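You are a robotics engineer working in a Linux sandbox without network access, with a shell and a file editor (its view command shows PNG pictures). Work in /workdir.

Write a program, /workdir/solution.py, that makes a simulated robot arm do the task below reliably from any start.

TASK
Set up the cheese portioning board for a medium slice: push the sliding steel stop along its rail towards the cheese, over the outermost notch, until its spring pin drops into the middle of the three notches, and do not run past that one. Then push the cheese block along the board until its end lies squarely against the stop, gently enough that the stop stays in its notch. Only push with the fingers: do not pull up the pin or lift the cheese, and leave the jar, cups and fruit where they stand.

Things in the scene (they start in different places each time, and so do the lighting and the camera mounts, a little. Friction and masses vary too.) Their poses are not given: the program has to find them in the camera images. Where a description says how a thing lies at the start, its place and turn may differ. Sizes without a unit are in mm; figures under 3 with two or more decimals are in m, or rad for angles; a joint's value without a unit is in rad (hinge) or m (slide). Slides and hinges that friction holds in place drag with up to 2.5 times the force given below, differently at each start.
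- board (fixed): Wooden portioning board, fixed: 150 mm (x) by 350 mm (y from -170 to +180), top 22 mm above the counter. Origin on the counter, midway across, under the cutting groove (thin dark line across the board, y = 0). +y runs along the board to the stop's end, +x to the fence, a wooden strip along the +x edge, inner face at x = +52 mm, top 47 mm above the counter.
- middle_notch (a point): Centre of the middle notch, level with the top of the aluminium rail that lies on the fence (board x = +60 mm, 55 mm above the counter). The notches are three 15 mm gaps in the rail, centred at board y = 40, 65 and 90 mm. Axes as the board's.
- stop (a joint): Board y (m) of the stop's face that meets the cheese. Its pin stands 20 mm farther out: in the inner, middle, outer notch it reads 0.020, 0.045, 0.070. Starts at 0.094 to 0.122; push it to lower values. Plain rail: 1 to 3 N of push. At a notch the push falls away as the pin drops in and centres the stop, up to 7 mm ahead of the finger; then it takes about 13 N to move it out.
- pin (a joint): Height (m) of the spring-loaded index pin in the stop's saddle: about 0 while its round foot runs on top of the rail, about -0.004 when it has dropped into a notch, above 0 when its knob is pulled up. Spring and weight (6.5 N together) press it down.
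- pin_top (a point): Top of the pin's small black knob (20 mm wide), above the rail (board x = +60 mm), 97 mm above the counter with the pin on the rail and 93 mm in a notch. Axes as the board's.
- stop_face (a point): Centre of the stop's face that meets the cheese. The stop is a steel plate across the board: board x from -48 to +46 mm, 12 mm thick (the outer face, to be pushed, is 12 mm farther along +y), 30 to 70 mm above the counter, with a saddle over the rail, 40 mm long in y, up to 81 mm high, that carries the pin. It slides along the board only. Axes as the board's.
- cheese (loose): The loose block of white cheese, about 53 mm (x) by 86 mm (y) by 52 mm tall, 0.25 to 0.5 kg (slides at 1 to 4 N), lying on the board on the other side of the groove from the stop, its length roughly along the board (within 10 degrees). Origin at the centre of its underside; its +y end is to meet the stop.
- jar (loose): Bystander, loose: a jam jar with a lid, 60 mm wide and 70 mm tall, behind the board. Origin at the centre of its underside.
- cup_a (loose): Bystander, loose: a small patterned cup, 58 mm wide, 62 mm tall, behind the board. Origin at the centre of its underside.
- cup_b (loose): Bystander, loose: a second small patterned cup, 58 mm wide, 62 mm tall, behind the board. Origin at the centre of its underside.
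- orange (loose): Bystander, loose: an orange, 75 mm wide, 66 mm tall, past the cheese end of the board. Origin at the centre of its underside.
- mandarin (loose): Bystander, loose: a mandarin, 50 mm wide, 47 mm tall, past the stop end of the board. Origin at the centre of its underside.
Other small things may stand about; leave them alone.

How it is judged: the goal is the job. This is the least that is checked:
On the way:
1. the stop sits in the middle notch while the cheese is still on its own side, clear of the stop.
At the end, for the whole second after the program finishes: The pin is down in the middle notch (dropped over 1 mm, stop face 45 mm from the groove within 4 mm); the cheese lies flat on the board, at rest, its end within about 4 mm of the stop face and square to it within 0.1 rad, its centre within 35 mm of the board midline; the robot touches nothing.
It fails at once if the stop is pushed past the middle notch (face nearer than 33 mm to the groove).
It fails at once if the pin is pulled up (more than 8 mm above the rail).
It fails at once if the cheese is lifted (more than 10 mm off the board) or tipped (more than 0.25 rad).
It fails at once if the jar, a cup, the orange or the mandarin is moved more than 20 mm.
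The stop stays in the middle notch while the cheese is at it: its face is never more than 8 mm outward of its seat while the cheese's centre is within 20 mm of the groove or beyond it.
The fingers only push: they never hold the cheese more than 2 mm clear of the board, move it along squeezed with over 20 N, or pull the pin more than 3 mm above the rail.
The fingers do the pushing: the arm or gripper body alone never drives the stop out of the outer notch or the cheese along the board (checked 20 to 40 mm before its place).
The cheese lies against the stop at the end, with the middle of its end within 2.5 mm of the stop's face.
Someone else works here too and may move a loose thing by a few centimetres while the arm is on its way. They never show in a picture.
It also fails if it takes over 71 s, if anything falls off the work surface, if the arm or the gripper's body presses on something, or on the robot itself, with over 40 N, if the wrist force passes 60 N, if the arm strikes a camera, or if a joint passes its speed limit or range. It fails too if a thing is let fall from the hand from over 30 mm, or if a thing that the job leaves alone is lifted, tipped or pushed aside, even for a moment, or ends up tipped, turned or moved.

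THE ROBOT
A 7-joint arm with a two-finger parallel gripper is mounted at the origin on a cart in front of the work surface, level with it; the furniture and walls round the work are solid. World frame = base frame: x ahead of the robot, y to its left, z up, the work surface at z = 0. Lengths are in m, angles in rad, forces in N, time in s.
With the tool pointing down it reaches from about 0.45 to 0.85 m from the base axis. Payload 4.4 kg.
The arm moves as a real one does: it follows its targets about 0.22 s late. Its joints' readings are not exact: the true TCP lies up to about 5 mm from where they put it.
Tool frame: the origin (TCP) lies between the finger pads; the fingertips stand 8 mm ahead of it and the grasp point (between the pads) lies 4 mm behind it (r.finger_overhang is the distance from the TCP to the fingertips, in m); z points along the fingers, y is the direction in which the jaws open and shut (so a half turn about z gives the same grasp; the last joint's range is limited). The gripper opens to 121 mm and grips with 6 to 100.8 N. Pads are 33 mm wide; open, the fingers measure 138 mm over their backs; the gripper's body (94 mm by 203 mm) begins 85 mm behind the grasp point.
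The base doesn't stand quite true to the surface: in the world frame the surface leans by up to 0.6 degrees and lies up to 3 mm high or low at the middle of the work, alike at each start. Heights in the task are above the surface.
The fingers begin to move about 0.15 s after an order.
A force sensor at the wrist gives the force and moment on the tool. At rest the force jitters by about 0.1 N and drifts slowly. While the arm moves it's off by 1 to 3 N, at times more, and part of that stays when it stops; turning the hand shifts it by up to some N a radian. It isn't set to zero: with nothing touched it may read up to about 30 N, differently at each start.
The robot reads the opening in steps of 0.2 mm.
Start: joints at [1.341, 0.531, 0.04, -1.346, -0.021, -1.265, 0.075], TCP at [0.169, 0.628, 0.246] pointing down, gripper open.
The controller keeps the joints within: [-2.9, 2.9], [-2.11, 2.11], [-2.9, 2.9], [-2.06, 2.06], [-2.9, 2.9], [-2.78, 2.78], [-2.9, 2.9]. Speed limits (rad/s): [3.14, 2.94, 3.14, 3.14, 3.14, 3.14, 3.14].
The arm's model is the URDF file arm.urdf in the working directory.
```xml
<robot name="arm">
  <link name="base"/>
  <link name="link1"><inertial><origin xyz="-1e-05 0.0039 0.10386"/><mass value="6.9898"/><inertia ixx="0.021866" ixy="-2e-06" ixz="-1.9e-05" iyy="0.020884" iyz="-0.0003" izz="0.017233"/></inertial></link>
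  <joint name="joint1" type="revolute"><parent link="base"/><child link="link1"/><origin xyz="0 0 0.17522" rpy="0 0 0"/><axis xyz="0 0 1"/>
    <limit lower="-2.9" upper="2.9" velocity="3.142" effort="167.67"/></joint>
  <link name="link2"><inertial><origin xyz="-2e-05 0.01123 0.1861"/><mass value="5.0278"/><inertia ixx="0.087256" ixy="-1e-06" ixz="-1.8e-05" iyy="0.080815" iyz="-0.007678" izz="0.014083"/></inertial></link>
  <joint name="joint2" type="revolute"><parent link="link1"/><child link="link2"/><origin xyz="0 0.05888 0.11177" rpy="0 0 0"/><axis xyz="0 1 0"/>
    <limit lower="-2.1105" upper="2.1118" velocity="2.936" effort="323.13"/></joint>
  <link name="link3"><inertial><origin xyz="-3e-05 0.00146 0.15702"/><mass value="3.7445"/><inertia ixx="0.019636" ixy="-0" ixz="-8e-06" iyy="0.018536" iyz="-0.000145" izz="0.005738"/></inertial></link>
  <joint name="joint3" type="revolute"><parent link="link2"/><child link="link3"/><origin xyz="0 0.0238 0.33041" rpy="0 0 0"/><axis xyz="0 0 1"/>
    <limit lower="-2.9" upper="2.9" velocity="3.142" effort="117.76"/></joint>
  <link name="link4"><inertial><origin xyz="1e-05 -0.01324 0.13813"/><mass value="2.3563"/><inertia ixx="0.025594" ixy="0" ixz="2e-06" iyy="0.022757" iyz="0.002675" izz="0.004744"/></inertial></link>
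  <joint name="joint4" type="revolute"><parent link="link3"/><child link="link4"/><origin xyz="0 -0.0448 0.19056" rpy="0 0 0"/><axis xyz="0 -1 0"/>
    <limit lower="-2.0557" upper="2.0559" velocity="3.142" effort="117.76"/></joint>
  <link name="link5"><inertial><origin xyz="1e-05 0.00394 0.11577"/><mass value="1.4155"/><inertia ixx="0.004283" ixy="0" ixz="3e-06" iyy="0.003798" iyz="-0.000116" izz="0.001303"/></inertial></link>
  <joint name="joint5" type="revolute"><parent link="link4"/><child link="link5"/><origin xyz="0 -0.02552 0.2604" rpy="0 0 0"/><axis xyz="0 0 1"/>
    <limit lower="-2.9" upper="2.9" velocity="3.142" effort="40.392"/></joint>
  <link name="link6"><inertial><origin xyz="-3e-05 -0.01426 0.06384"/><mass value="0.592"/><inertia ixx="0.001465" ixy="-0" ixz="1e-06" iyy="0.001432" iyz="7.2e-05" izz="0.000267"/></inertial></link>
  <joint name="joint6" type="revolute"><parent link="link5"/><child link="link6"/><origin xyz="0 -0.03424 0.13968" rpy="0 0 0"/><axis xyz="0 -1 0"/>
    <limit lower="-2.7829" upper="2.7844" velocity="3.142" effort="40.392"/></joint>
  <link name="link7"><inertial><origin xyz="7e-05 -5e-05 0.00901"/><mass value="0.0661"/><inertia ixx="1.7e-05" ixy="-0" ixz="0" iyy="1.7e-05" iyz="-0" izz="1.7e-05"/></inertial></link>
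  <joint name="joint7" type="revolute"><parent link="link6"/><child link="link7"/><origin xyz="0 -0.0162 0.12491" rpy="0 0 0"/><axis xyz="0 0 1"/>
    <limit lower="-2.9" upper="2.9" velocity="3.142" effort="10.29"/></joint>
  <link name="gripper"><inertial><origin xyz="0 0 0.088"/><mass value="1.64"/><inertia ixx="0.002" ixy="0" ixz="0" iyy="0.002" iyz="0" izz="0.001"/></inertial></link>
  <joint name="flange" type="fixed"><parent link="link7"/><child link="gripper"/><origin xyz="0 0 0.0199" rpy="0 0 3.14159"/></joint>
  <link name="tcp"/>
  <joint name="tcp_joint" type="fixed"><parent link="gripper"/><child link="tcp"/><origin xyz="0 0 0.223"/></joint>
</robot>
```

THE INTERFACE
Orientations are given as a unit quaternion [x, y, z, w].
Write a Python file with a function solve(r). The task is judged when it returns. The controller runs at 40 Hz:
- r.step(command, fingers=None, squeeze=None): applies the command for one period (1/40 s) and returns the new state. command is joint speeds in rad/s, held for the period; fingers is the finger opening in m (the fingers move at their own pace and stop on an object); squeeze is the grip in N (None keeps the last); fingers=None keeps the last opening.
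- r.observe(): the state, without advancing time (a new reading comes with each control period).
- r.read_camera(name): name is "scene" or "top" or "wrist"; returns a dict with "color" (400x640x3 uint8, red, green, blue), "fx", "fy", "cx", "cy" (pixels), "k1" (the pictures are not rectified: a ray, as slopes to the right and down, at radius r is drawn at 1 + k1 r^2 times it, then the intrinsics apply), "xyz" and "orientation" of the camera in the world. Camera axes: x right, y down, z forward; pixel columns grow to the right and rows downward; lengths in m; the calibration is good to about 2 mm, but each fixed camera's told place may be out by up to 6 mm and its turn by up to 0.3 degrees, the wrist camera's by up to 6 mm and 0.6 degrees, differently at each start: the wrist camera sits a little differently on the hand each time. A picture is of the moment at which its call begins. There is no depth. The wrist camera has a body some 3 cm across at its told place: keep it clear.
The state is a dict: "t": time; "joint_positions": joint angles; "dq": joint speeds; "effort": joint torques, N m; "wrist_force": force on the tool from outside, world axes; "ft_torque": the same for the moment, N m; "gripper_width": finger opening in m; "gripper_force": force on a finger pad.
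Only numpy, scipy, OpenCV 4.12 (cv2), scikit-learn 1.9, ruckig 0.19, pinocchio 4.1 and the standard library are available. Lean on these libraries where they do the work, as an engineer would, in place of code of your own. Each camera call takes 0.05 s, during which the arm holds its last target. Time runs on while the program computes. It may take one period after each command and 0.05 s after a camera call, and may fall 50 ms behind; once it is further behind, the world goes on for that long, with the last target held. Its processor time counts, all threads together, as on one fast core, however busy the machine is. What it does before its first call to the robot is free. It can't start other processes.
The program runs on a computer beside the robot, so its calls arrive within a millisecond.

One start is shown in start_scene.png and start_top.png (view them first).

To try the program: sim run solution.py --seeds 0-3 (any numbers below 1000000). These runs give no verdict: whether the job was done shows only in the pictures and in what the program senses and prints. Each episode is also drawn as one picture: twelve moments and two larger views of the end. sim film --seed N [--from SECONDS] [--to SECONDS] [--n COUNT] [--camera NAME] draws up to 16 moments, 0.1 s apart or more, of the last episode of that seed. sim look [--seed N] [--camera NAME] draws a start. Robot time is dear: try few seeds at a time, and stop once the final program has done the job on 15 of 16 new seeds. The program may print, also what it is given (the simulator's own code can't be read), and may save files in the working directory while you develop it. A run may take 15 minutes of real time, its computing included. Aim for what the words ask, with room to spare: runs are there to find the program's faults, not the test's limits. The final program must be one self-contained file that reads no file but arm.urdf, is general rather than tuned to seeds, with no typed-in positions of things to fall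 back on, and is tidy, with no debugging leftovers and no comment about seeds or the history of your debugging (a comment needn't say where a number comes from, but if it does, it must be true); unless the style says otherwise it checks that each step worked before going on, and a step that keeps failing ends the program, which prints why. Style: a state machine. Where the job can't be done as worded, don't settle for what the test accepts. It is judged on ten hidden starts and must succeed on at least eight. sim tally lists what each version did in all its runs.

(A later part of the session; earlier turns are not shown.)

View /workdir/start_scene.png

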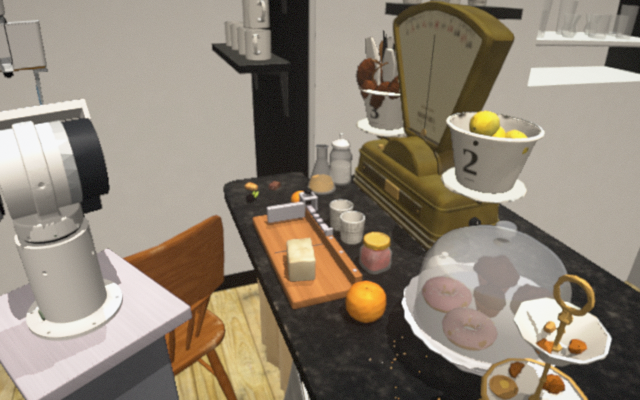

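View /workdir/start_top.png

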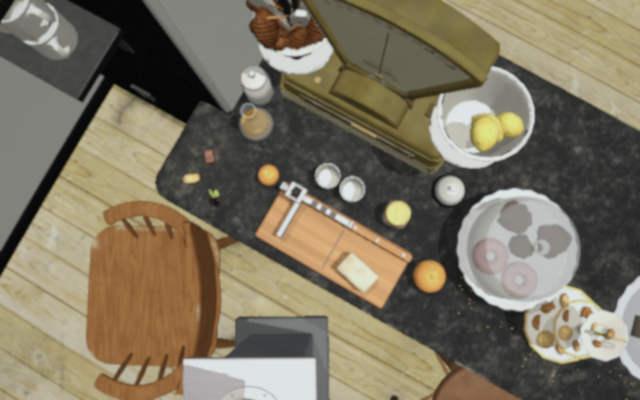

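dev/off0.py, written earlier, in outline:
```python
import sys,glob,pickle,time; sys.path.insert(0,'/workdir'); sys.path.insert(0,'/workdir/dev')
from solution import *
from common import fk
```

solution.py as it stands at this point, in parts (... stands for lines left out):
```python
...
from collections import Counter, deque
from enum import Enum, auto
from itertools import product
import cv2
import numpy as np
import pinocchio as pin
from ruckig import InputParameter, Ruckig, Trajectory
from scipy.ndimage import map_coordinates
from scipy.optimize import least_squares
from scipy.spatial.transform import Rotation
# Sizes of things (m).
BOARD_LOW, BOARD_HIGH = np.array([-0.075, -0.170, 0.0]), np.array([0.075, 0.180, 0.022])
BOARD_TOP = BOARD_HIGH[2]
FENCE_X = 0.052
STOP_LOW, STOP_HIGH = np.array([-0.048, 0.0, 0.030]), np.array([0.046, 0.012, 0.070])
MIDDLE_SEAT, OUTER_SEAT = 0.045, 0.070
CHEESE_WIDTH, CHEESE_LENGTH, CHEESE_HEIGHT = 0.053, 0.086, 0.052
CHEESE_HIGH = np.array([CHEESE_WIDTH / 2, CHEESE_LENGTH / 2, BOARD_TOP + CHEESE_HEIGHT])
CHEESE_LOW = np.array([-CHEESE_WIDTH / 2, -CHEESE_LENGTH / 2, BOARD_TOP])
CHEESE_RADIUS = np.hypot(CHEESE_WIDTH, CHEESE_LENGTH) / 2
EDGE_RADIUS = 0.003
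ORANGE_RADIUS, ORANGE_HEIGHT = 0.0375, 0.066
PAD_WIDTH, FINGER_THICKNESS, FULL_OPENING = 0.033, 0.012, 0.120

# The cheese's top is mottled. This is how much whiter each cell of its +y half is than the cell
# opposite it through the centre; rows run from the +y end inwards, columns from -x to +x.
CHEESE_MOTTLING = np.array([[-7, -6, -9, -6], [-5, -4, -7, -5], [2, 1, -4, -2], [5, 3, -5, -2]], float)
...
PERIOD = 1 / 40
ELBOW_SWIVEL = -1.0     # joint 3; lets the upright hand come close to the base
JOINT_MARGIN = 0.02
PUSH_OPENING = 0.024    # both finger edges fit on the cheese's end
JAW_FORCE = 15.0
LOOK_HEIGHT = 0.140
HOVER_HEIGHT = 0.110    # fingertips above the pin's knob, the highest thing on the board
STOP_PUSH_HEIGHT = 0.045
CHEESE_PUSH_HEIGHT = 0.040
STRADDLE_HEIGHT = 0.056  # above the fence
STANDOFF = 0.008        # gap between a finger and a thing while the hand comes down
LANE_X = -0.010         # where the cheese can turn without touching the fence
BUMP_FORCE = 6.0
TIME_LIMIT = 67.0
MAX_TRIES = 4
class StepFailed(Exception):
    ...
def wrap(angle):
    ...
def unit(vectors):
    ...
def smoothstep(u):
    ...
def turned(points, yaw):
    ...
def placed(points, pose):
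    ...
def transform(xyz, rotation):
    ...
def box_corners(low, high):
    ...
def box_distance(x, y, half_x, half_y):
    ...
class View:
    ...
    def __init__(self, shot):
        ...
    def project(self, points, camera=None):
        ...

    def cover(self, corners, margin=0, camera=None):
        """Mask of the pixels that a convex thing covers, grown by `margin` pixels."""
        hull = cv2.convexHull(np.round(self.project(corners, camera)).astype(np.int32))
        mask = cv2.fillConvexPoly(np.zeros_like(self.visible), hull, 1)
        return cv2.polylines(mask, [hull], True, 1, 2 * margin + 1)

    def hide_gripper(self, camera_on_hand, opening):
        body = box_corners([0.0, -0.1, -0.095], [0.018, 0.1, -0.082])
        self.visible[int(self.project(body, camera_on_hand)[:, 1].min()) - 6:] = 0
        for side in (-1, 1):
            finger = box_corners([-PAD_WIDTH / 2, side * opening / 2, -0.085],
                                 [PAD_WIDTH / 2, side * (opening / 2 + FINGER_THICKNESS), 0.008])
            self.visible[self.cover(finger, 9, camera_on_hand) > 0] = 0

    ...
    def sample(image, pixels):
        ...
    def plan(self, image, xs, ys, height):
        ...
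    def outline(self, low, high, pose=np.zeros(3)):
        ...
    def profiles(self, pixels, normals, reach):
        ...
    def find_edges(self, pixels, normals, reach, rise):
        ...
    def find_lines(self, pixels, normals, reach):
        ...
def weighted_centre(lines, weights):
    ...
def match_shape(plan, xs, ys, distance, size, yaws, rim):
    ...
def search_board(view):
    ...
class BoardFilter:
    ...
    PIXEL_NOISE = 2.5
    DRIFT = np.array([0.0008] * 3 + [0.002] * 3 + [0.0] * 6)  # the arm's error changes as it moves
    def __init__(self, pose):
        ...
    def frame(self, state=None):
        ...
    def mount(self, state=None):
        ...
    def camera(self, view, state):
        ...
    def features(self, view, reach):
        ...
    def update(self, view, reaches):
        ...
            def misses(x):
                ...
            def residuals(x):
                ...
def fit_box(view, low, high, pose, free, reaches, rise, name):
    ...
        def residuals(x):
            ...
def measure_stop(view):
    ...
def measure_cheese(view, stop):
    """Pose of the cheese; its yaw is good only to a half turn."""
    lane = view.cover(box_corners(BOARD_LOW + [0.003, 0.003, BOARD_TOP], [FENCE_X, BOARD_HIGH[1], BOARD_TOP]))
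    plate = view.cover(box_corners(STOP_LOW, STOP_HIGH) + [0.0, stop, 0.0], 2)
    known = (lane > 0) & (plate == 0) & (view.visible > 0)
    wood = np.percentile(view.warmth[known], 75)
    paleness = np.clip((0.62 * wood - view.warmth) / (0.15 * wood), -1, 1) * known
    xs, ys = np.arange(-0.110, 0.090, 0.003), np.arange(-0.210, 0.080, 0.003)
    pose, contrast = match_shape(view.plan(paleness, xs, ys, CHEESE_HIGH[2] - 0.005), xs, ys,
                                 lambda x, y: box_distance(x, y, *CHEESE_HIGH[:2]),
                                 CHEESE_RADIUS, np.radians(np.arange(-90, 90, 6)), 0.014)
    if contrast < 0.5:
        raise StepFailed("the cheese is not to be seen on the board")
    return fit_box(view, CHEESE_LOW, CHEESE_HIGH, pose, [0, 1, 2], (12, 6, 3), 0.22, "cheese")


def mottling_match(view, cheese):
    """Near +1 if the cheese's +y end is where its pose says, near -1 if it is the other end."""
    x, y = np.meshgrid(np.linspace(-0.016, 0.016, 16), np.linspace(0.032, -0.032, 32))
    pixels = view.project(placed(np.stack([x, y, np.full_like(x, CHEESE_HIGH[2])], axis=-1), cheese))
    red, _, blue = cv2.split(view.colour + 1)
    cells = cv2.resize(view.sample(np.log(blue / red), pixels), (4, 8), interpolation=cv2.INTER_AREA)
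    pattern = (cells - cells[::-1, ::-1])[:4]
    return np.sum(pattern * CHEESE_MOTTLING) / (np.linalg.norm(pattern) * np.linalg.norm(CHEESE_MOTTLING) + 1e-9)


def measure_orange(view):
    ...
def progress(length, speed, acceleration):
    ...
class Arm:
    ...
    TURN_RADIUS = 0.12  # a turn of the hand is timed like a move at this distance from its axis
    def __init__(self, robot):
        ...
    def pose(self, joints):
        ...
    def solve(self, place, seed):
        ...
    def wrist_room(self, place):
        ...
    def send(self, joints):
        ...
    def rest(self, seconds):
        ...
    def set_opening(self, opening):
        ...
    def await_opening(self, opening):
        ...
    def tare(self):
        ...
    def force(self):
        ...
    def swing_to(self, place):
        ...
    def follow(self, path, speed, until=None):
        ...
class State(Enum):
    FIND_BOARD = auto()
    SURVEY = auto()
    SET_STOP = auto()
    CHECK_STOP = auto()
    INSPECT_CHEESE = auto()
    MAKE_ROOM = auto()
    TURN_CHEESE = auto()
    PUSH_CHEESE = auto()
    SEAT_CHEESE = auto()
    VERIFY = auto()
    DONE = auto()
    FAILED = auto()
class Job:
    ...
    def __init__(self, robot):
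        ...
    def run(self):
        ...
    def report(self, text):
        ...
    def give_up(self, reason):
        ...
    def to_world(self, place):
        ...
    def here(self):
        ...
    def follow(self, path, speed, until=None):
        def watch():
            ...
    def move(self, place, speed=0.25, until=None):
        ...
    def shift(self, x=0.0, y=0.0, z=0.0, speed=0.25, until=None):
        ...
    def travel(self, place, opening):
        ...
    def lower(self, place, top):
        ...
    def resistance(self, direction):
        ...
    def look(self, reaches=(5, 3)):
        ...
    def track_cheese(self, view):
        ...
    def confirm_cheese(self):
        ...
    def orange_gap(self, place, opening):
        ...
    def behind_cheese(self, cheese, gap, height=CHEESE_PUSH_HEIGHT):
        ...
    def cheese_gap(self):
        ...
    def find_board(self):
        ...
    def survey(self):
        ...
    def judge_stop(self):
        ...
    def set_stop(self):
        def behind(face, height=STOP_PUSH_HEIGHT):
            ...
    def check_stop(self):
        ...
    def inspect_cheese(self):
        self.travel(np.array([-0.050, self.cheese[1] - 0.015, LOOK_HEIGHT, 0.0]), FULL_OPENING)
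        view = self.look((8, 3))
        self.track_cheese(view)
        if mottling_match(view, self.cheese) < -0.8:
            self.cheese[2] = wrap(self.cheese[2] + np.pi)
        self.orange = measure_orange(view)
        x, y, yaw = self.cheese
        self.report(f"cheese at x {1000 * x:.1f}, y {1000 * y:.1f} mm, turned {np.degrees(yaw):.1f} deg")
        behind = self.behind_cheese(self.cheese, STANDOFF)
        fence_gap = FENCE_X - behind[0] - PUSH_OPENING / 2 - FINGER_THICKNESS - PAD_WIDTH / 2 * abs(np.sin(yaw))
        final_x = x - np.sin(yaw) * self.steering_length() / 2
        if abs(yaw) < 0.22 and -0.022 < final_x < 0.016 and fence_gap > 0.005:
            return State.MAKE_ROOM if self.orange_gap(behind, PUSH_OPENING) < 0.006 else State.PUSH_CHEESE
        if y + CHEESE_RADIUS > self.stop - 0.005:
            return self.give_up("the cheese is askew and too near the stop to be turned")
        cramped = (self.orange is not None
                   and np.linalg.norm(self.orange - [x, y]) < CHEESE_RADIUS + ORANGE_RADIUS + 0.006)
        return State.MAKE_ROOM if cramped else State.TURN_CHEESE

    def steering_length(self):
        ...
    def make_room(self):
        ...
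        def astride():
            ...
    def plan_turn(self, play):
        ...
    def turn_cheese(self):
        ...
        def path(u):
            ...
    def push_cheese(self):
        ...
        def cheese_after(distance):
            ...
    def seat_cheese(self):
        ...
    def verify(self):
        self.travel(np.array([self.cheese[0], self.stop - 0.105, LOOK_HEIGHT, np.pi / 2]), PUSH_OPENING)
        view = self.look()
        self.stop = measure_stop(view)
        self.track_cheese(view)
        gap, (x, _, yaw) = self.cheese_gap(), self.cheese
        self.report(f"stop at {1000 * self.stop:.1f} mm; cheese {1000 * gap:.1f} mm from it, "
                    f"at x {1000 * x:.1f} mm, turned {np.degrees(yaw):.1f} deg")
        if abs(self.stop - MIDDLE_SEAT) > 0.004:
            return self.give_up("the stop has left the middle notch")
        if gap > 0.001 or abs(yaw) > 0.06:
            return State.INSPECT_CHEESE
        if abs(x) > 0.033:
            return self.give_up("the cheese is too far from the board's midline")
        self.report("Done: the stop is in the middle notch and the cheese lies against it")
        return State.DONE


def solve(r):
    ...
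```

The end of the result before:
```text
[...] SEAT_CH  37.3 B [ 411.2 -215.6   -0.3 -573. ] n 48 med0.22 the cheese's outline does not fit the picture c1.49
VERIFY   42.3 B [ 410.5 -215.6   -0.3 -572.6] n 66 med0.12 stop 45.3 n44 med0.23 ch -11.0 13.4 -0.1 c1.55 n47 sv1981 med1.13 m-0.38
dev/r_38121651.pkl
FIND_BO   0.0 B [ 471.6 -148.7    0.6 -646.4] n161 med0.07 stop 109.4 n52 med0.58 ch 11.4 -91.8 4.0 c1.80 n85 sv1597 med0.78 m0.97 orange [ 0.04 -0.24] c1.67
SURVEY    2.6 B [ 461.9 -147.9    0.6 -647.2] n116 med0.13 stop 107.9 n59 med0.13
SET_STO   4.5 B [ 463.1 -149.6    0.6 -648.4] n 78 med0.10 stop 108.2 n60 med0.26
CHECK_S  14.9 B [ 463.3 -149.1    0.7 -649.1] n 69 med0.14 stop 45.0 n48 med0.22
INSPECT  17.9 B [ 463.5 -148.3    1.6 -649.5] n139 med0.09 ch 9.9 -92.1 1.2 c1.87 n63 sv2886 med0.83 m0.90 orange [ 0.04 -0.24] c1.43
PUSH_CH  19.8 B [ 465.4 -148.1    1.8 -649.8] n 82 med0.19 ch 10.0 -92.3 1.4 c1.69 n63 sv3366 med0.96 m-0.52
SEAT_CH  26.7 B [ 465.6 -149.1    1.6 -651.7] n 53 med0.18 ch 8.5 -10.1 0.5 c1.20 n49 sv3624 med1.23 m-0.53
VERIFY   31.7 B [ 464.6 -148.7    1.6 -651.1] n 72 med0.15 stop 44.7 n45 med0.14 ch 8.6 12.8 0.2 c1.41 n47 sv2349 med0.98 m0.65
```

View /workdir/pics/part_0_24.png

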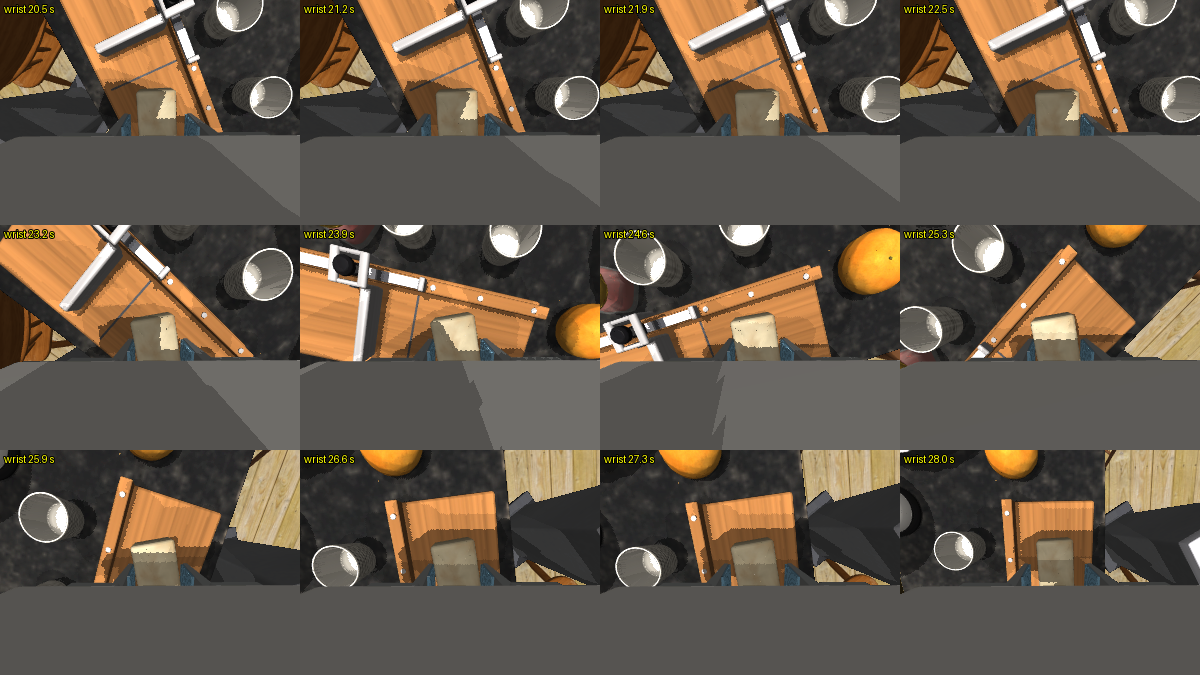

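```bash
cd /workdir; cat > dev/size.py <<'E'
import sys,glob,pickle,time; sys.path.insert(0,'/workdir'); sys.path.insert(0,'/workdir/dev')
from off0 import *
def mm(view,cheese,lam):
    x, y = np.meshgrid(np.linspace(-0.016, 0.016, 16), np.linspace(0.032, -0.032, 32))
    pixels = view.project(placed(np.stack([x, y, np.full_like(x, CHEESE_HIGH[2])], axis=-1), cheese))
    red, _, blue = [np.log(view.sample(c+1,pixels)) for c in cv2.split(view.colour)]
    w=blue-red;l=red-red.mean();w=w-l*(w*l).mean()/((l*l).mean()+lam**2)
    cells = cv2.resize(w, (4, 8), interpolation=cv2.INTER_AREA)
    pattern = (cells - cells[::-1, ::-1])[:4]
    return np.sum(pattern * CHEESE_MOTTLING) / (np.linalg.norm(pattern) * np.linalg.norm(CHEESE_MOTTLING) + 1e-9),l.std()
crops=[]
for f in sys.argv[1:]:
    log,shots=pickle.load(open(f,'rb'));print(f)
    for tag,n,st,c,exp in shots:
        if tag=='END':continue
        v=View(c)
        if n=='top':
            b=BoardFilter(search_board(v));b.update(v,(5,3));first=True;nb=BoardFilter(b.state[[0,1,3]])
        else:
            b=nb;v.hide_gripper(np.linalg.solve(fk(st['joint_positions']),v.told@b.mount()),st['gripper_width'])
            b.update(v,(20,8,3) if first else (8,3));first=False
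        if tag in('FIND_BOARD','CHECK_STOP'):s=measure_stop(v)
        if tag in('SURVEY','SET_STOP','CHECK_STOP'):continue
        try:p=measure_cheese(v,s)
        except StepFailed:continue
        if exp is not None:p[2]=wrap(exp[2]+wrap(2*(p[2]-exp[2]))/2)
        pts,nr=v.outline(CHEESE_LOW,CHEESE_HIGH,p);px=v.project(placed(pts,p));e,ok=v.find_edges(px,nr,4,.22)
        mmpp=np.linalg.norm(placed(pts,p)-v.camera[:3,3],axis=1)/c['fx']*1e3
        d=np.sum((e-px)*nr,1)*mmpp;o=''
        for nm,m in(('-x',(pts[:,0]<-.022)),('+x',pts[:,0]>.022),('-y',pts[:,1]<-.039),('+y',pts[:,1]>.039)):
            m=m&ok
            o+=' %s %5.1f(z%2d)'%(nm,np.median(d[m]),np.median(pts[m,2])*1e3) if m.sum()>4 else ' '*14
        print('%-7s'%tag[:7],o,np.round([mm(v,p,l)[0] for l in(9,.05,.02)]+[mm(v,p,1)[1]],2))
        if n!='top':
            u,w=v.project(placed(np.array([0,0,.06]),p)).astype(int);im=cv2.resize(c['color'],None,fx=2,fy=2,interpolation=cv2.INTER_CUBIC).copy()
            for a in e[ok]:cv2.circle(im,tuple(np.round(a*2+.5).astype(int)),1,(255,0,0),-1)
            crops.append(im[max(2*w-150,0):max(2*w-150,0)+300,2*u-150:2*u+150,::-1])
crops=crops[:15]
while len(crops)%5:crops.append(crops[0]*0)
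cv2.imwrite('dev/v.png',np.vstack([np.hstack(crops[i:i+5]) for i in range(0,len(crops),5)]))
E
python dev/size.py dev/r_*
```

View /workdir/dev/v.png

```text
dev/r_36451765.pkl
FIND_BO  -x  -1.6(z71) +x  -1.1(z24) -y  -1.2(z69) +y  -1.1(z26) [0.99 0.97 0.82 0.03]
INSPECT  -x  -1.1(z71) +x  -1.2(z71) -y  -0.3(z71) +y  -0.8(z71) [-0.29 -0.24 -0.03  0.02]
TURN_CH  -x  -1.0(z71) +x  -0.4(z71) -y  -0.2(z36)               [-0.52  0.13  0.26  0.19]
INSPECT  -x  -2.7(z71) +x  -0.3(z27) -y  -0.4(z69) +y  -0.4(z69) [0.63 0.64 0.65 0.02]
PUSH_CH  -x  -1.1(z71) +x  -1.2(z71) -y  -1.2(z71) +y  -0.6(z71) [0.96 0.89 0.76 0.06]
SEAT_CH  -x  -1.3(z71) +x  -0.7(z71)               +y  -0.0(z71) [0.94 0.84 0.72 0.06]
VERIFY   -x  -1.1(z71) +x  -1.3(z71)               +y   0.0(z71) [0.2  0.33 0.34 0.12]
dev/r_37971772.pkl
FIND_BO  -x  -1.0(z24) +x  -1.7(z71) -y  -1.7(z69) +y  -1.4(z26) [-0.98 -0.98 -0.98  0.  ]
INSPECT  -x  -0.3(z27) +x  -3.7(z71) -y  -0.6(z69) +y  -0.8(z69) [0.97 0.97 0.95 0.02]
TURN_CH  -x  -1.0(z71) +x  -0.5(z71) -y  -0.1(z36)               [-0.12 -0.16 -0.16  0.28]
INSPECT  -x  -3.3(z71) +x  -0.3(z27) -y  -0.8(z69) +y  -0.7(z69) [0.97 0.97 0.93 0.02]
PUSH_CH  -x  -1.2(z71) +x  -1.1(z71) -y  -1.2(z71) +y  -0.5(z71) [-0.7   0.1   0.16  0.28]
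VERIFY   -x  -1.5(z71) +x  -1.0(z71)               +y   0.0(z71) [-0.39  0.14  0.18  0.16]
dev/r_38121651.pkl
FIND_BO  -x  -1.9(z27) +x  -2.7(z71) -y  -2.1(z69) +y  -1.3(z69) [0.97 0.95 0.77 0.02]
INSPECT  -x  -1.0(z71) +x  -0.7(z71) -y  -0.5(z71) +y  -0.5(z71) [0.9  0.74 0.48 0.05]
PUSH_CH  -x  -0.7(z71) +x  -0.8(z71) -y  -0.7(z71) +y  -0.5(z71) [-0.52  0.76  0.8   0.25]
SEAT_CH  -x  -1.1(z71) +x  -0.7(z71)               +y  -0.0(z71) [-0.53  0.74  0.79  0.24]
VERIFY   -x  -1.2(z71) +x  -1.0(z71)               +y  -0.0(z71) [0.65 0.66 0.67 0.06]
```

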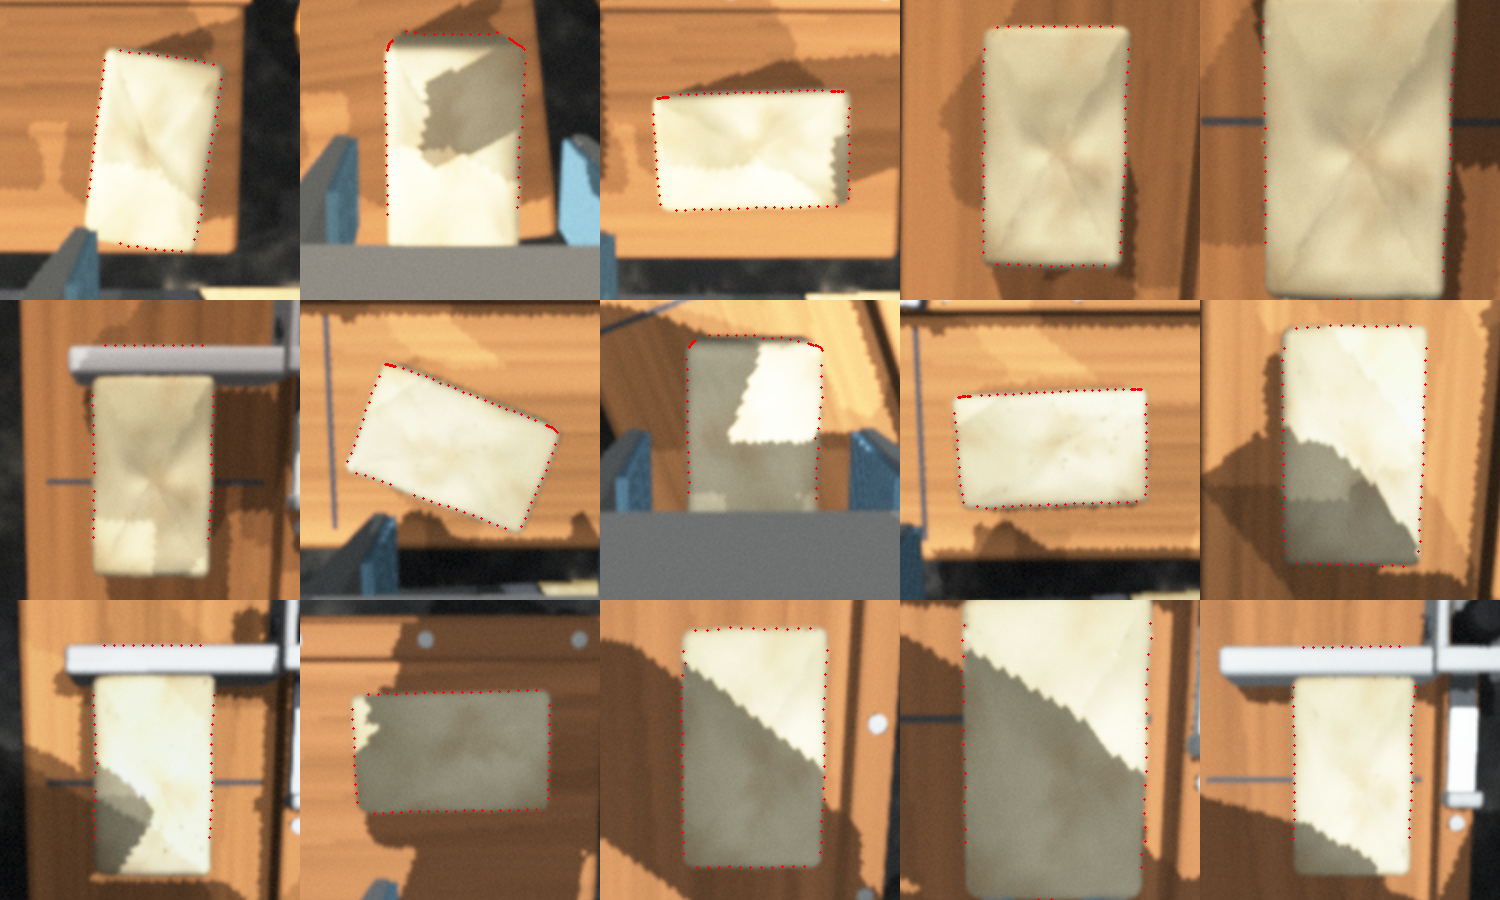

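```bash
cd /workdir; cat > dev/ed.py <<'E'
s=open('/workdir/solution.py').read()
def rep(a,b):
    global s
    assert s.count(a)>=1,a
    s=s.replace(a,b)
def block(a,b,new):
    global s
    i=s.index(a);j=s.index(b,i);s=s[:i]+new+s[j:]
def save(): open('/workdir/solution.py','w').write(s)
E
python - <<'E'
exec(open('dev/ed.py').read())
block("CHEESE_HIGH = ","CHEESE_RADIUS",'''CHEESE_TOP = BOARD_TOP + CHEESE_HEIGHT
# The block narrows a little towards its top, so its outline from above is slightly smaller.
CHEESE_HIGH = np.array([CHEESE_WIDTH / 2 - 0.0009, CHEESE_LENGTH / 2 - 0.0007, CHEESE_TOP])
CHEESE_LOW = np.array([-CHEESE_HIGH[0], -CHEESE_HIGH[1], BOARD_TOP])
''')
rep("CHEESE_HIGH[2]","CHEESE_TOP")
rep('''    plate = view.cover(box_corners(STOP_LOW, STOP_HIGH) + [0.0, stop, 0.0], 2)
    known = (lane > 0) & (plate == 0) & (view.visible > 0)
''','''    view.hide(box_corners(STOP_LOW, STOP_HIGH) + [0.0, stop, 0.0], 3)  # steel is as pale as cheese
    known = (lane > 0) & (view.visible > 0)
''')
rep('''    def hide_gripper(''','''    def hide(self, corners, margin, camera=None):
        self.visible[self.cover(corners, margin, camera) > 0] = 0

    def hide_gripper(''')
rep("self.visible[self.cover(finger, 9, camera_on_hand) > 0] = 0","self.hide(finger, 8, camera_on_hand)")
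rep('''    red, _, blue = cv2.split(view.colour + 1)
    cells = cv2.resize(view.sample(np.log(blue / red), pixels), (4, 8), interpolation=cv2.INTER_AREA)
''','''    red, _, blue = (np.log(view.sample(channel, pixels) + 1) for channel in cv2.split(view.colour))
    whiteness, shade = blue - red, red - red.mean()
    whiteness -= shade * np.mean(whiteness * shade) / (np.mean(shade ** 2) + 0.05 ** 2)  # shadows are tinted
    cells = cv2.resize(whiteness, (4, 8), interpolation=cv2.INTER_AREA)
''')
rep('''        if mottling_match(view, self.cheese) < -0.8:
            self.cheese[2] = wrap(self.cheese[2] + np.pi)
''','')
rep("self.stop - 0.105, LOOK_HEIGHT, np.pi / 2","self.stop - 0.125, LOOK_HEIGHT, np.pi / 2")
save()
E
python dev/replay.py dev/r_* | cut -c1-8,52-
cat > dev/tops.py <<'E'
import sys,glob,pickle; sys.path.insert(0,'/workdir'); sys.path.insert(0,'/workdir/dev')
from off0 import *
import solution as S
ms=S.match_shape;last={}
def m2(*a):
    r=ms(*a);last['c']=r[1];return r
S.match_shape=m2
c0=pickle.load(open(sorted(glob.glob('dev/p0_*'))[2],'rb'))['top']
files=[f.strip() for f in list(open('dev/looks.txt'))+list(open('dev/looks2.txt'))]
for i,f in enumerate(files):
    v=View(dict(c0,color=cv2.imread(f)[...,::-1].copy()))
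    try:
        b=BoardFilter(search_board(v));cb=last['c'];b.covariance[2,2]=.03**2;b.update(v,(5,3));s=measure_stop(v);c=measure_cheese(v,s);cc=last['c']
        print(i+4,'cb %.2f stop %.0f cheese %.0f %.0f %.0f cc %.2f m %.2f'%(cb,s*1e3,c[0]*1e3,c[1]*1e3,np.degrees(c[2]),cc,mottling_match(v,c)),measure_orange(v),'%.2f'%last['c'])
    except StepFailed as e: print(i+4,e)
E
python dev/tops.py
```

```text
dev/r_36
FIND_BO med0.08 stop 115.5 n55 med0.34 ch -14.1 -124.7 81.9 c1.74 n85 sv2294 med0.20 m0.97 orange [ 0.042 -0.232] c1.49
SURVEY  med0.11 stop 114.8 n60 med0.13
SET_STO med0.09 stop 114.5 n60 med0.14
CHECK_S med0.11 stop 45.6 n49 med0.27
INSPECT med0.14 ch -14.3 -124.2 82.0 c1.49 n57 sv4122 med0.29 m-0.22 orange [ 0.042 -0.238] c1.25
TURN_CH med0.13 ch -13.4 -124.8 81.0 c1.24 n68 sv4580 med0.21 m0.13
INSPECT med0.12 ch -11.6 -90.3 2.2 c1.90 n85 sv4376 med0.44 m0.66 orange [ 0.042 -0.23 ] c1.17
PUSH_CH med0.18 ch -11.4 -90.3 2.2 c1.88 n63 sv5610 med0.28 m0.89
SEAT_CH med0.11 ch -12.5 -8.9 0.2 c1.40 n43 sv4316 med0.17 m0.85
VERIFY  med0.11 stop 45.4 n44 med0.09 ch -12.3 2.7 -0.0 c1.54 n49 sv3070 med0.29 m0.79
dev/r_37
FIND_BO med0.05 stop 115.5 n52 med0.51 ch -15.3 -64.7 -20.7 c1.77 n85 sv1926 med0.29 m-0.99 orange [ 0.052 -0.24 ] c1.48
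SURVEY  med0.12 stop 114.5 n60 med0.19
SET_STO med0.13 stop 114.4 n60 med0.75
CHECK_S med0.14 stop 45.1 n49 med0.25
INSPECT med0.12 ch -16.2 -64.3 -21.0 c1.73 n85 sv3561 med0.51 m-0.98 orange [ 0.05  -0.236] c1.23
TURN_CH med0.11 ch -15.9 -65.2 -22.0 c1.17 n64 sv3604 med0.49 m0.15
INSPECT med0.14 ch -10.8 -68.6 2.4 c1.90 n85 sv3445 med0.42 m0.98 orange [ 0.05  -0.236] c1.22
PUSH_CH med0.15 ch -10.3 -69.0 2.0 c1.83 n63 sv5444 med0.23 m0.09
SEAT_CH med0.22 ch -10.8 -9.5 0.3 c1.51 n38 sv2335 med0.18 m0.76
VERIFY  med0.12 stop 45.3 n44 med0.23 ch -10.9 2.3 -0.0 c1.55 n50 sv3303 med0.25 m0.03
dev/r_38
FIND_BO med0.07 stop 109.4 n52 med0.58 ch 10.9 -91.6 2.5 c1.80 n85 sv2089 med0.34 m0.96 orange [ 0.04 -0.24] c1.67
SURVEY  med0.13 stop 107.9 n59 med0.13
SET_STO med0.09 stop 108.2 n60 med0.27
CHECK_S med0.14 stop 45.0 n50 med0.21
INSPECT med0.09 ch 10.0 -92.1 1.2 c1.87 n63 sv4938 med0.12 m0.75 orange [ 0.04 -0.24] c1.43
PUSH_CH med0.20 ch 10.0 -92.2 1.4 c1.70 n63 sv5821 med0.23 m0.76
SEAT_CH med0.18 ch 8.7 -9.6 0.5 c1.22 n51 sv6026 med0.31 m0.74
VERIFY  med0.15 stop 44.7 n45 med0.14 ch 8.7 1.5 -0.1 c1.41 n49 sv3317 med0.23 m0.96
4 too little of the stop is in the picture
5 the stop's outline does not fit the picture
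6 cb 0.23 stop 107 cheese -36 -104 -2 cc 1.75 m 0.99 [ 0.046 -0.228] 1.64
7 the stop's outline does not fit the picture
8 cb 0.33 stop 121 cheese -8 -88 -9 cc 1.81 m -0.98 [ 0.04 -0.24] 1.61
9 cb 0.31 stop 97 cheese 5 -112 5 cc 1.73 m 0.98 [ 0.048 -0.244] 1.59
10 cb 0.28 stop 111 cheese -6 -103 -5 cc 1.81 m -0.95 [ 0.042 -0.234] 1.63
11 cb 0.29 stop 116 cheese -15 -91 -1 cc 1.81 m 0.97 [ 0.04  -0.228] 1.62
12 cb 0.33 stop 119 cheese -6 -105 7 cc 1.79 m 0.98 [ 0.05  -0.232] 1.67
13 cb 0.25 stop 99 cheese -24 -104 17 cc 1.78 m 0.96 [ 0.042 -0.238] 1.62
14 cb 0.30 stop 116 cheese -4 -77 6 cc 1.78 m -0.97 [ 0.048 -0.23 ] 1.57
15 cb 0.24 stop 105 cheese -5 -114 0 cc 1.75 m 0.98 [ 0.044 -0.23 ] 1.55
16 cb 0.31 stop 121 cheese 15 -93 -0 cc 1.77 m -0.98 [ 0.05  -0.232] 1.62
17 cb 0.24 stop 121 cheese -7 -96 1 cc 1.83 m 0.99 [ 0.044 -0.242] 1.63
18 cb 0.32 stop 121 cheese -5 -110 -5 cc 1.80 m 0.96 [ 0.044 -0.238] 1.66
19 cb 0.30 stop 112 cheese -9 -74 -93 cc 1.83 m -0.97 [ 0.046 -0.242] 1.62
20 cb 0.28 stop 115 cheese -6 -97 1 cc 1.81 m 0.94 [ 0.04 -0.24] 1.65
21 the stop's outline does not fit the picture
22 cb 0.34 stop 108 cheese -17 -71 -8 cc 1.81 m 0.99 [ 0.046 -0.228] 1.58
23 cb 0.30 stop 115 cheese -13 -125 82 cc 1.74 m 0.97 [ 0.042 -0.23 ] 1.55
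24 cb 0.25 stop 116 cheese -16 -64 -21 cc 1.78 m -0.99 [ 0.052 -0.24 ] 1.47
25 cb 0.23 stop 95 cheese -27 -79 -20 cc 1.73 m -0.96 [ 0.02  -0.232] 1.59
26 cb 0.25 stop 117 cheese -4 -100 -4 cc 1.80 m 0.95 [ 0.052 -0.234] 1.68
27 cb 0.33 stop 107 cheese -5 -99 2 cc 1.80 m 0.95 [ 0.05  -0.246] 1.61
28 cb 0.29 stop 123 cheese 4 -91 -6 cc 1.79 m 0.95 [ 0.052 -0.228] 1.67
29 cb 0.29 stop 118 cheese -5 -110 -7 cc 1.82 m 0.97 [ 0.044 -0.234] 1.64
30 cb 0.29 stop 119 cheese -16 -84 17 cc 1.81 m -0.95 [ 0.048 -0.244] 1.61
31 cb 0.31 stop 115 cheese 5 -100 -2 cc 1.79 m 0.99 [ 0.05  -0.236] 1.68
32 the stop's outline does not fit the picture
33 cb 0.28 stop 117 cheese -11 -63 -32 cc 1.79 m -0.98 [ 0.046 -0.244] 1.51
34 too little of the board is in the picture
35 cb 0.20 stop 99 cheese -20 -127 -93 cc 1.74 m -0.98 [ 0.04  -0.238] 1.70
36 cb 0.29 stop 116 cheese 3 -100 -4 cc 1.78 m 0.98 [ 0.046 -0.246] 1.59
37 cb 0.28 stop 121 cheese -1 -96 1 cc 1.80 m 0.98 [ 0.046 -0.232] 1.68
38 cb 0.26 stop 120 cheese -20 -63 -26 cc 1.81 m -0.99 [ 0.048 -0.234] 1.66
39 cb 0.30 stop 124 cheese -12 -99 -34 cc 1.82 m 0.98 [ 0.05  -0.234] 1.63
40 cb 0.29 stop 105 cheese -23 -89 -13 cc 1.77 m 0.97 [ 0.048 -0.236] 1.66
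41 cb 0.31 stop 124 cheese 6 -90 3 cc 1.81 m 0.97 [ 0.048 -0.226] 1.67
42 cb 0.23 stop 105 cheese -14 -109 2 cc 1.78 m 0.98 [ 0.046 -0.236] 1.65
43 the stop's outline does not fit the picture
44 cb 0.26 stop 101 cheese 10 -110 3 cc 1.74 m 0.97 [ 0.05  -0.244] 1.53
45 cb 0.31 stop 107 cheese -7 -101 -6 cc 1.81 m 0.96 [ 0.05  -0.238] 1.61
46 cb 0.26 stop 97 cheese -27 -116 2 cc 1.72 m 0.98 [ 0.044 -0.244] 1.62
47 cb 0.27 stop 116 cheese 1 -98 9 cc 1.81 m 0.96 [ 0.048 -0.236] 1.64
48 cb 0.34 stop 121 cheese -27 -82 -5 cc 1.84 m -0.98 [ 0.052 -0.228] 1.59
49 cb 0.28 stop 121 cheese 4 -99 4 cc 1.79 m 0.96 [ 0.05  -0.244] 1.69
50 cb 0.29 stop 101 cheese -27 -96 0 cc 1.81 m 0.95 [ 0.044 -0.232] 1.56
51 the stop's outline does not fit the picture
52 cb 0.29 stop 95 cheese -5 -108 -2 cc 1.79 m 0.96 [ 0.05  -0.242] 1.53
53 cb 0.32 stop 101 cheese -20 -101 18 cc 1.79 m 0.95 [ 0.04  -0.244] 1.60
54 cb 0.27 stop 114 cheese -17 -78 -13 cc 1.81 m -0.98 [ 0.048 -0.236] 1.64
55 cb 0.33 stop 110 cheese 1 -94 -6 cc 1.77 m 0.98 [ 0.046 -0.234] 1.66
56 cb 0.30 stop 106 cheese 9 -115 0 cc 1.65 m 0.95 [ 0.048 -0.246] 1.53
57 cb 0.31 stop 121 cheese -13 -70 -79 cc 1.76 m -0.97 [ 0.046 -0.228] 1.68
58 cb 0.24 stop 116 cheese -31 -87 5 cc 1.77 m 0.96 [ 0.038 -0.244] 1.68
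59 cb 0.30 stop 122 cheese -15 -83 21 cc 1.80 m 0.99 [ 0.046 -0.236] 1.70
60 cb 0.27 stop 121 cheese -18 -91 -22 cc 1.79 m -0.96 [ 0.046 -0.248] 1.58
61 cb 0.29 stop 108 cheese 4 -60 3 cc 1.85 m 0.99 [ 0.052 -0.23 ] 1.65
62 cb 0.28 stop 99 cheese 3 -90 -2 cc 1.82 m -0.96 [ 0.042 -0.244] 1.55
63 cb 0.28 stop 102 cheese -16 -83 3 cc 1.80 m -0.97 [ 0.05  -0.244] 1.59
64 cb 0.24 stop 118 cheese -10 -69 71 cc 1.81 m -0.98 [ 0.05  -0.244] 1.65
65 cb 0.28 stop 98 cheese -9 -95 1 cc 1.81 m 0.94 [ 0.046 -0.246] 1.61
66 cb 0.33 stop 116 cheese 7 -93 -5 cc 1.83 m -0.99 [ 0.052 -0.242] 1.64
67 cb 0.32 stop 115 cheese -13 -78 -88 cc 1.75 m 0.98 [ 0.04  -0.236] 1.49
68 cb 0.25 stop 124 cheese -17 -107 -31 cc 1.76 m -0.95 [ 0.038 -0.238] 1.63
69 the stop's outline does not fit the picture
70 cb 0.29 stop 117 cheese -8 -86 11 cc 1.79 m -0.88 [ 0.042 -0.238] 1.72
71 too little of the stop is in the picture
```

```bash
cd /workdir; cat > dev/j.py <<'E'
import sys,glob,pickle; sys.path.insert(0,'/workdir'); sys.path.insert(0,'/workdir/dev')
from off0 import *
c0=pickle.load(open(sorted(glob.glob('dev/p0_*'))[2],'rb'))['top']
files=[f.strip() for f in list(open('dev/looks.txt'))+list(open('dev/looks2.txt'))]
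ims=[]
for i in (4,5,7,21,32,34,43,51,69,71,25,35):
    v=View(dict(c0,color=cv2.imread(files[i-4])[...,::-1].copy()));b=BoardFilter(search_board(v));b.covariance[2,2]=.03**2
    try:b.update(v,(5,3))
    except StepFailed as e:print(e)
    xs=np.linspace(-.04,.03,15);ys=np.arange(.01,.22,.006);print(i,b.state[:4],(100*v.plan(v.warmth,xs,ys,.05).mean(0)).round().astype(int))
    im=draw(v,[(BOARD_LOW,BOARD_HIGH,[0,0,0])])[260:540,200:600];w=cv2.applyColorMap(np.clip(cv2.resize(v.warmth,None,fx=2,fy=2)*255,0,255).astype('u1'),cv2.COLORMAP_TURBO)[260:540,440:840]
    ims.append(np.vstack([im,w]))
cv2.imwrite('dev/v.png',np.vstack([np.hstack(ims[i:i+4]) for i in (0,4,8)]))
E
python dev/j.py
```

View /workdir/dev/v.png

```text
4 [ 0.17    0.2361  0.0243 -3.1392] [83 82 81 82 82 82 82 81 82 81 82 82 82 83 82 82 83 81 80 80 80 80 81 77 56 37 36 35 34 33 27 -1 -8 -8 -8]
5 [ 0.453  -0.1374 -0.0083 -0.627 ] [66 66 66 66 66 66 66 66 66 66 67 67 67 67 67 67 67 65 18 -1 13 59 67 67 67 67 67 67 27  5  5  6  5  6  6]
7 [ 0.4675 -0.0813  0.0302 -0.479 ] [67 67 67 67 67 67 67 67 67 67 67 67 67 67 67 67 65 15  0  8 54 66 66 66 66 66 66 63 15  2  2  2  2  1  1]
21 [ 0.4581 -0.1393 -0.0047 -0.6205] [63 63 63 63 63 63 63 63 63 63 63 63 63 63 63 49  4  1 34 63 63 63 63 63 63 63 63 63 34 21 20 19 19 18 18]
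32 [ 0.4586 -0.088   0.0073 -0.5949] [61 61 61 61 61 61 61 61 61 61 61 61 61 61 61 61 61 62 55  2 -2 17 58 61 61 61 62 59 12 -2 -3 -3 -3 -3 -2]
too little of the board is in the picture
34 [0.275  0.32   0.     1.5708] [78 78 78 78 77 78 77 78 78 78 78 78 78 77 77 77 76 76 75 67 41 31 33 35 40 50 59 68 76 76 73 67 60 49 36]
43 [ 0.4619 -0.1953  0.0057 -0.5905] [70 70 70 70 70 70 70 70 70 70 70 70 70 70 70 70 70 63 11  6 36 70 70 70 70 70 70 72 43  7  7  8  8  8  8]
51 [ 0.4673 -0.1203  0.0186 -0.7219] [69 69 69 69 69 69 69 69 69 69 69 69 69 70 70 70 71 68 14  0 13 62 70 70 70 69 70 68 23  6  5  6  6  5  6]
69 [ 0.4523 -0.1794 -0.0049 -0.7032] [63 63 63 63 63 63 63 63 63 63 63 63 63 63 63 62 44 -1 -1 37 63 63 63 63 63 63 63 64 39 19 18 17 17 17 16]
71 [ 0.1649  0.3366  0.0096 -0.0055] [61 57 50 43 39 37 38 38 39 39 39 39 39 39 39 39 38 36 36 37 37 36 34 34 33 33 31 32 34 34 34 34 34 33 33]
25 [ 0.4851 -0.0792  0.01   -0.599 ] [63 63 63 63 63 63 63 64 64 65 65 65 64 51 15  4 13 52 63 63 64 64 64 63 63 63 63 56 27 22 21 21 20 19 18]
35 [ 0.4145 -0.1637  0.0104 -0.5025] [62 62 62 62 62 62 62 62 62 63 63 63 63 64 49  5  2 37 62 63 63 63 63 63 63 63 63 64 41 22 22 21 21 22 23]
```

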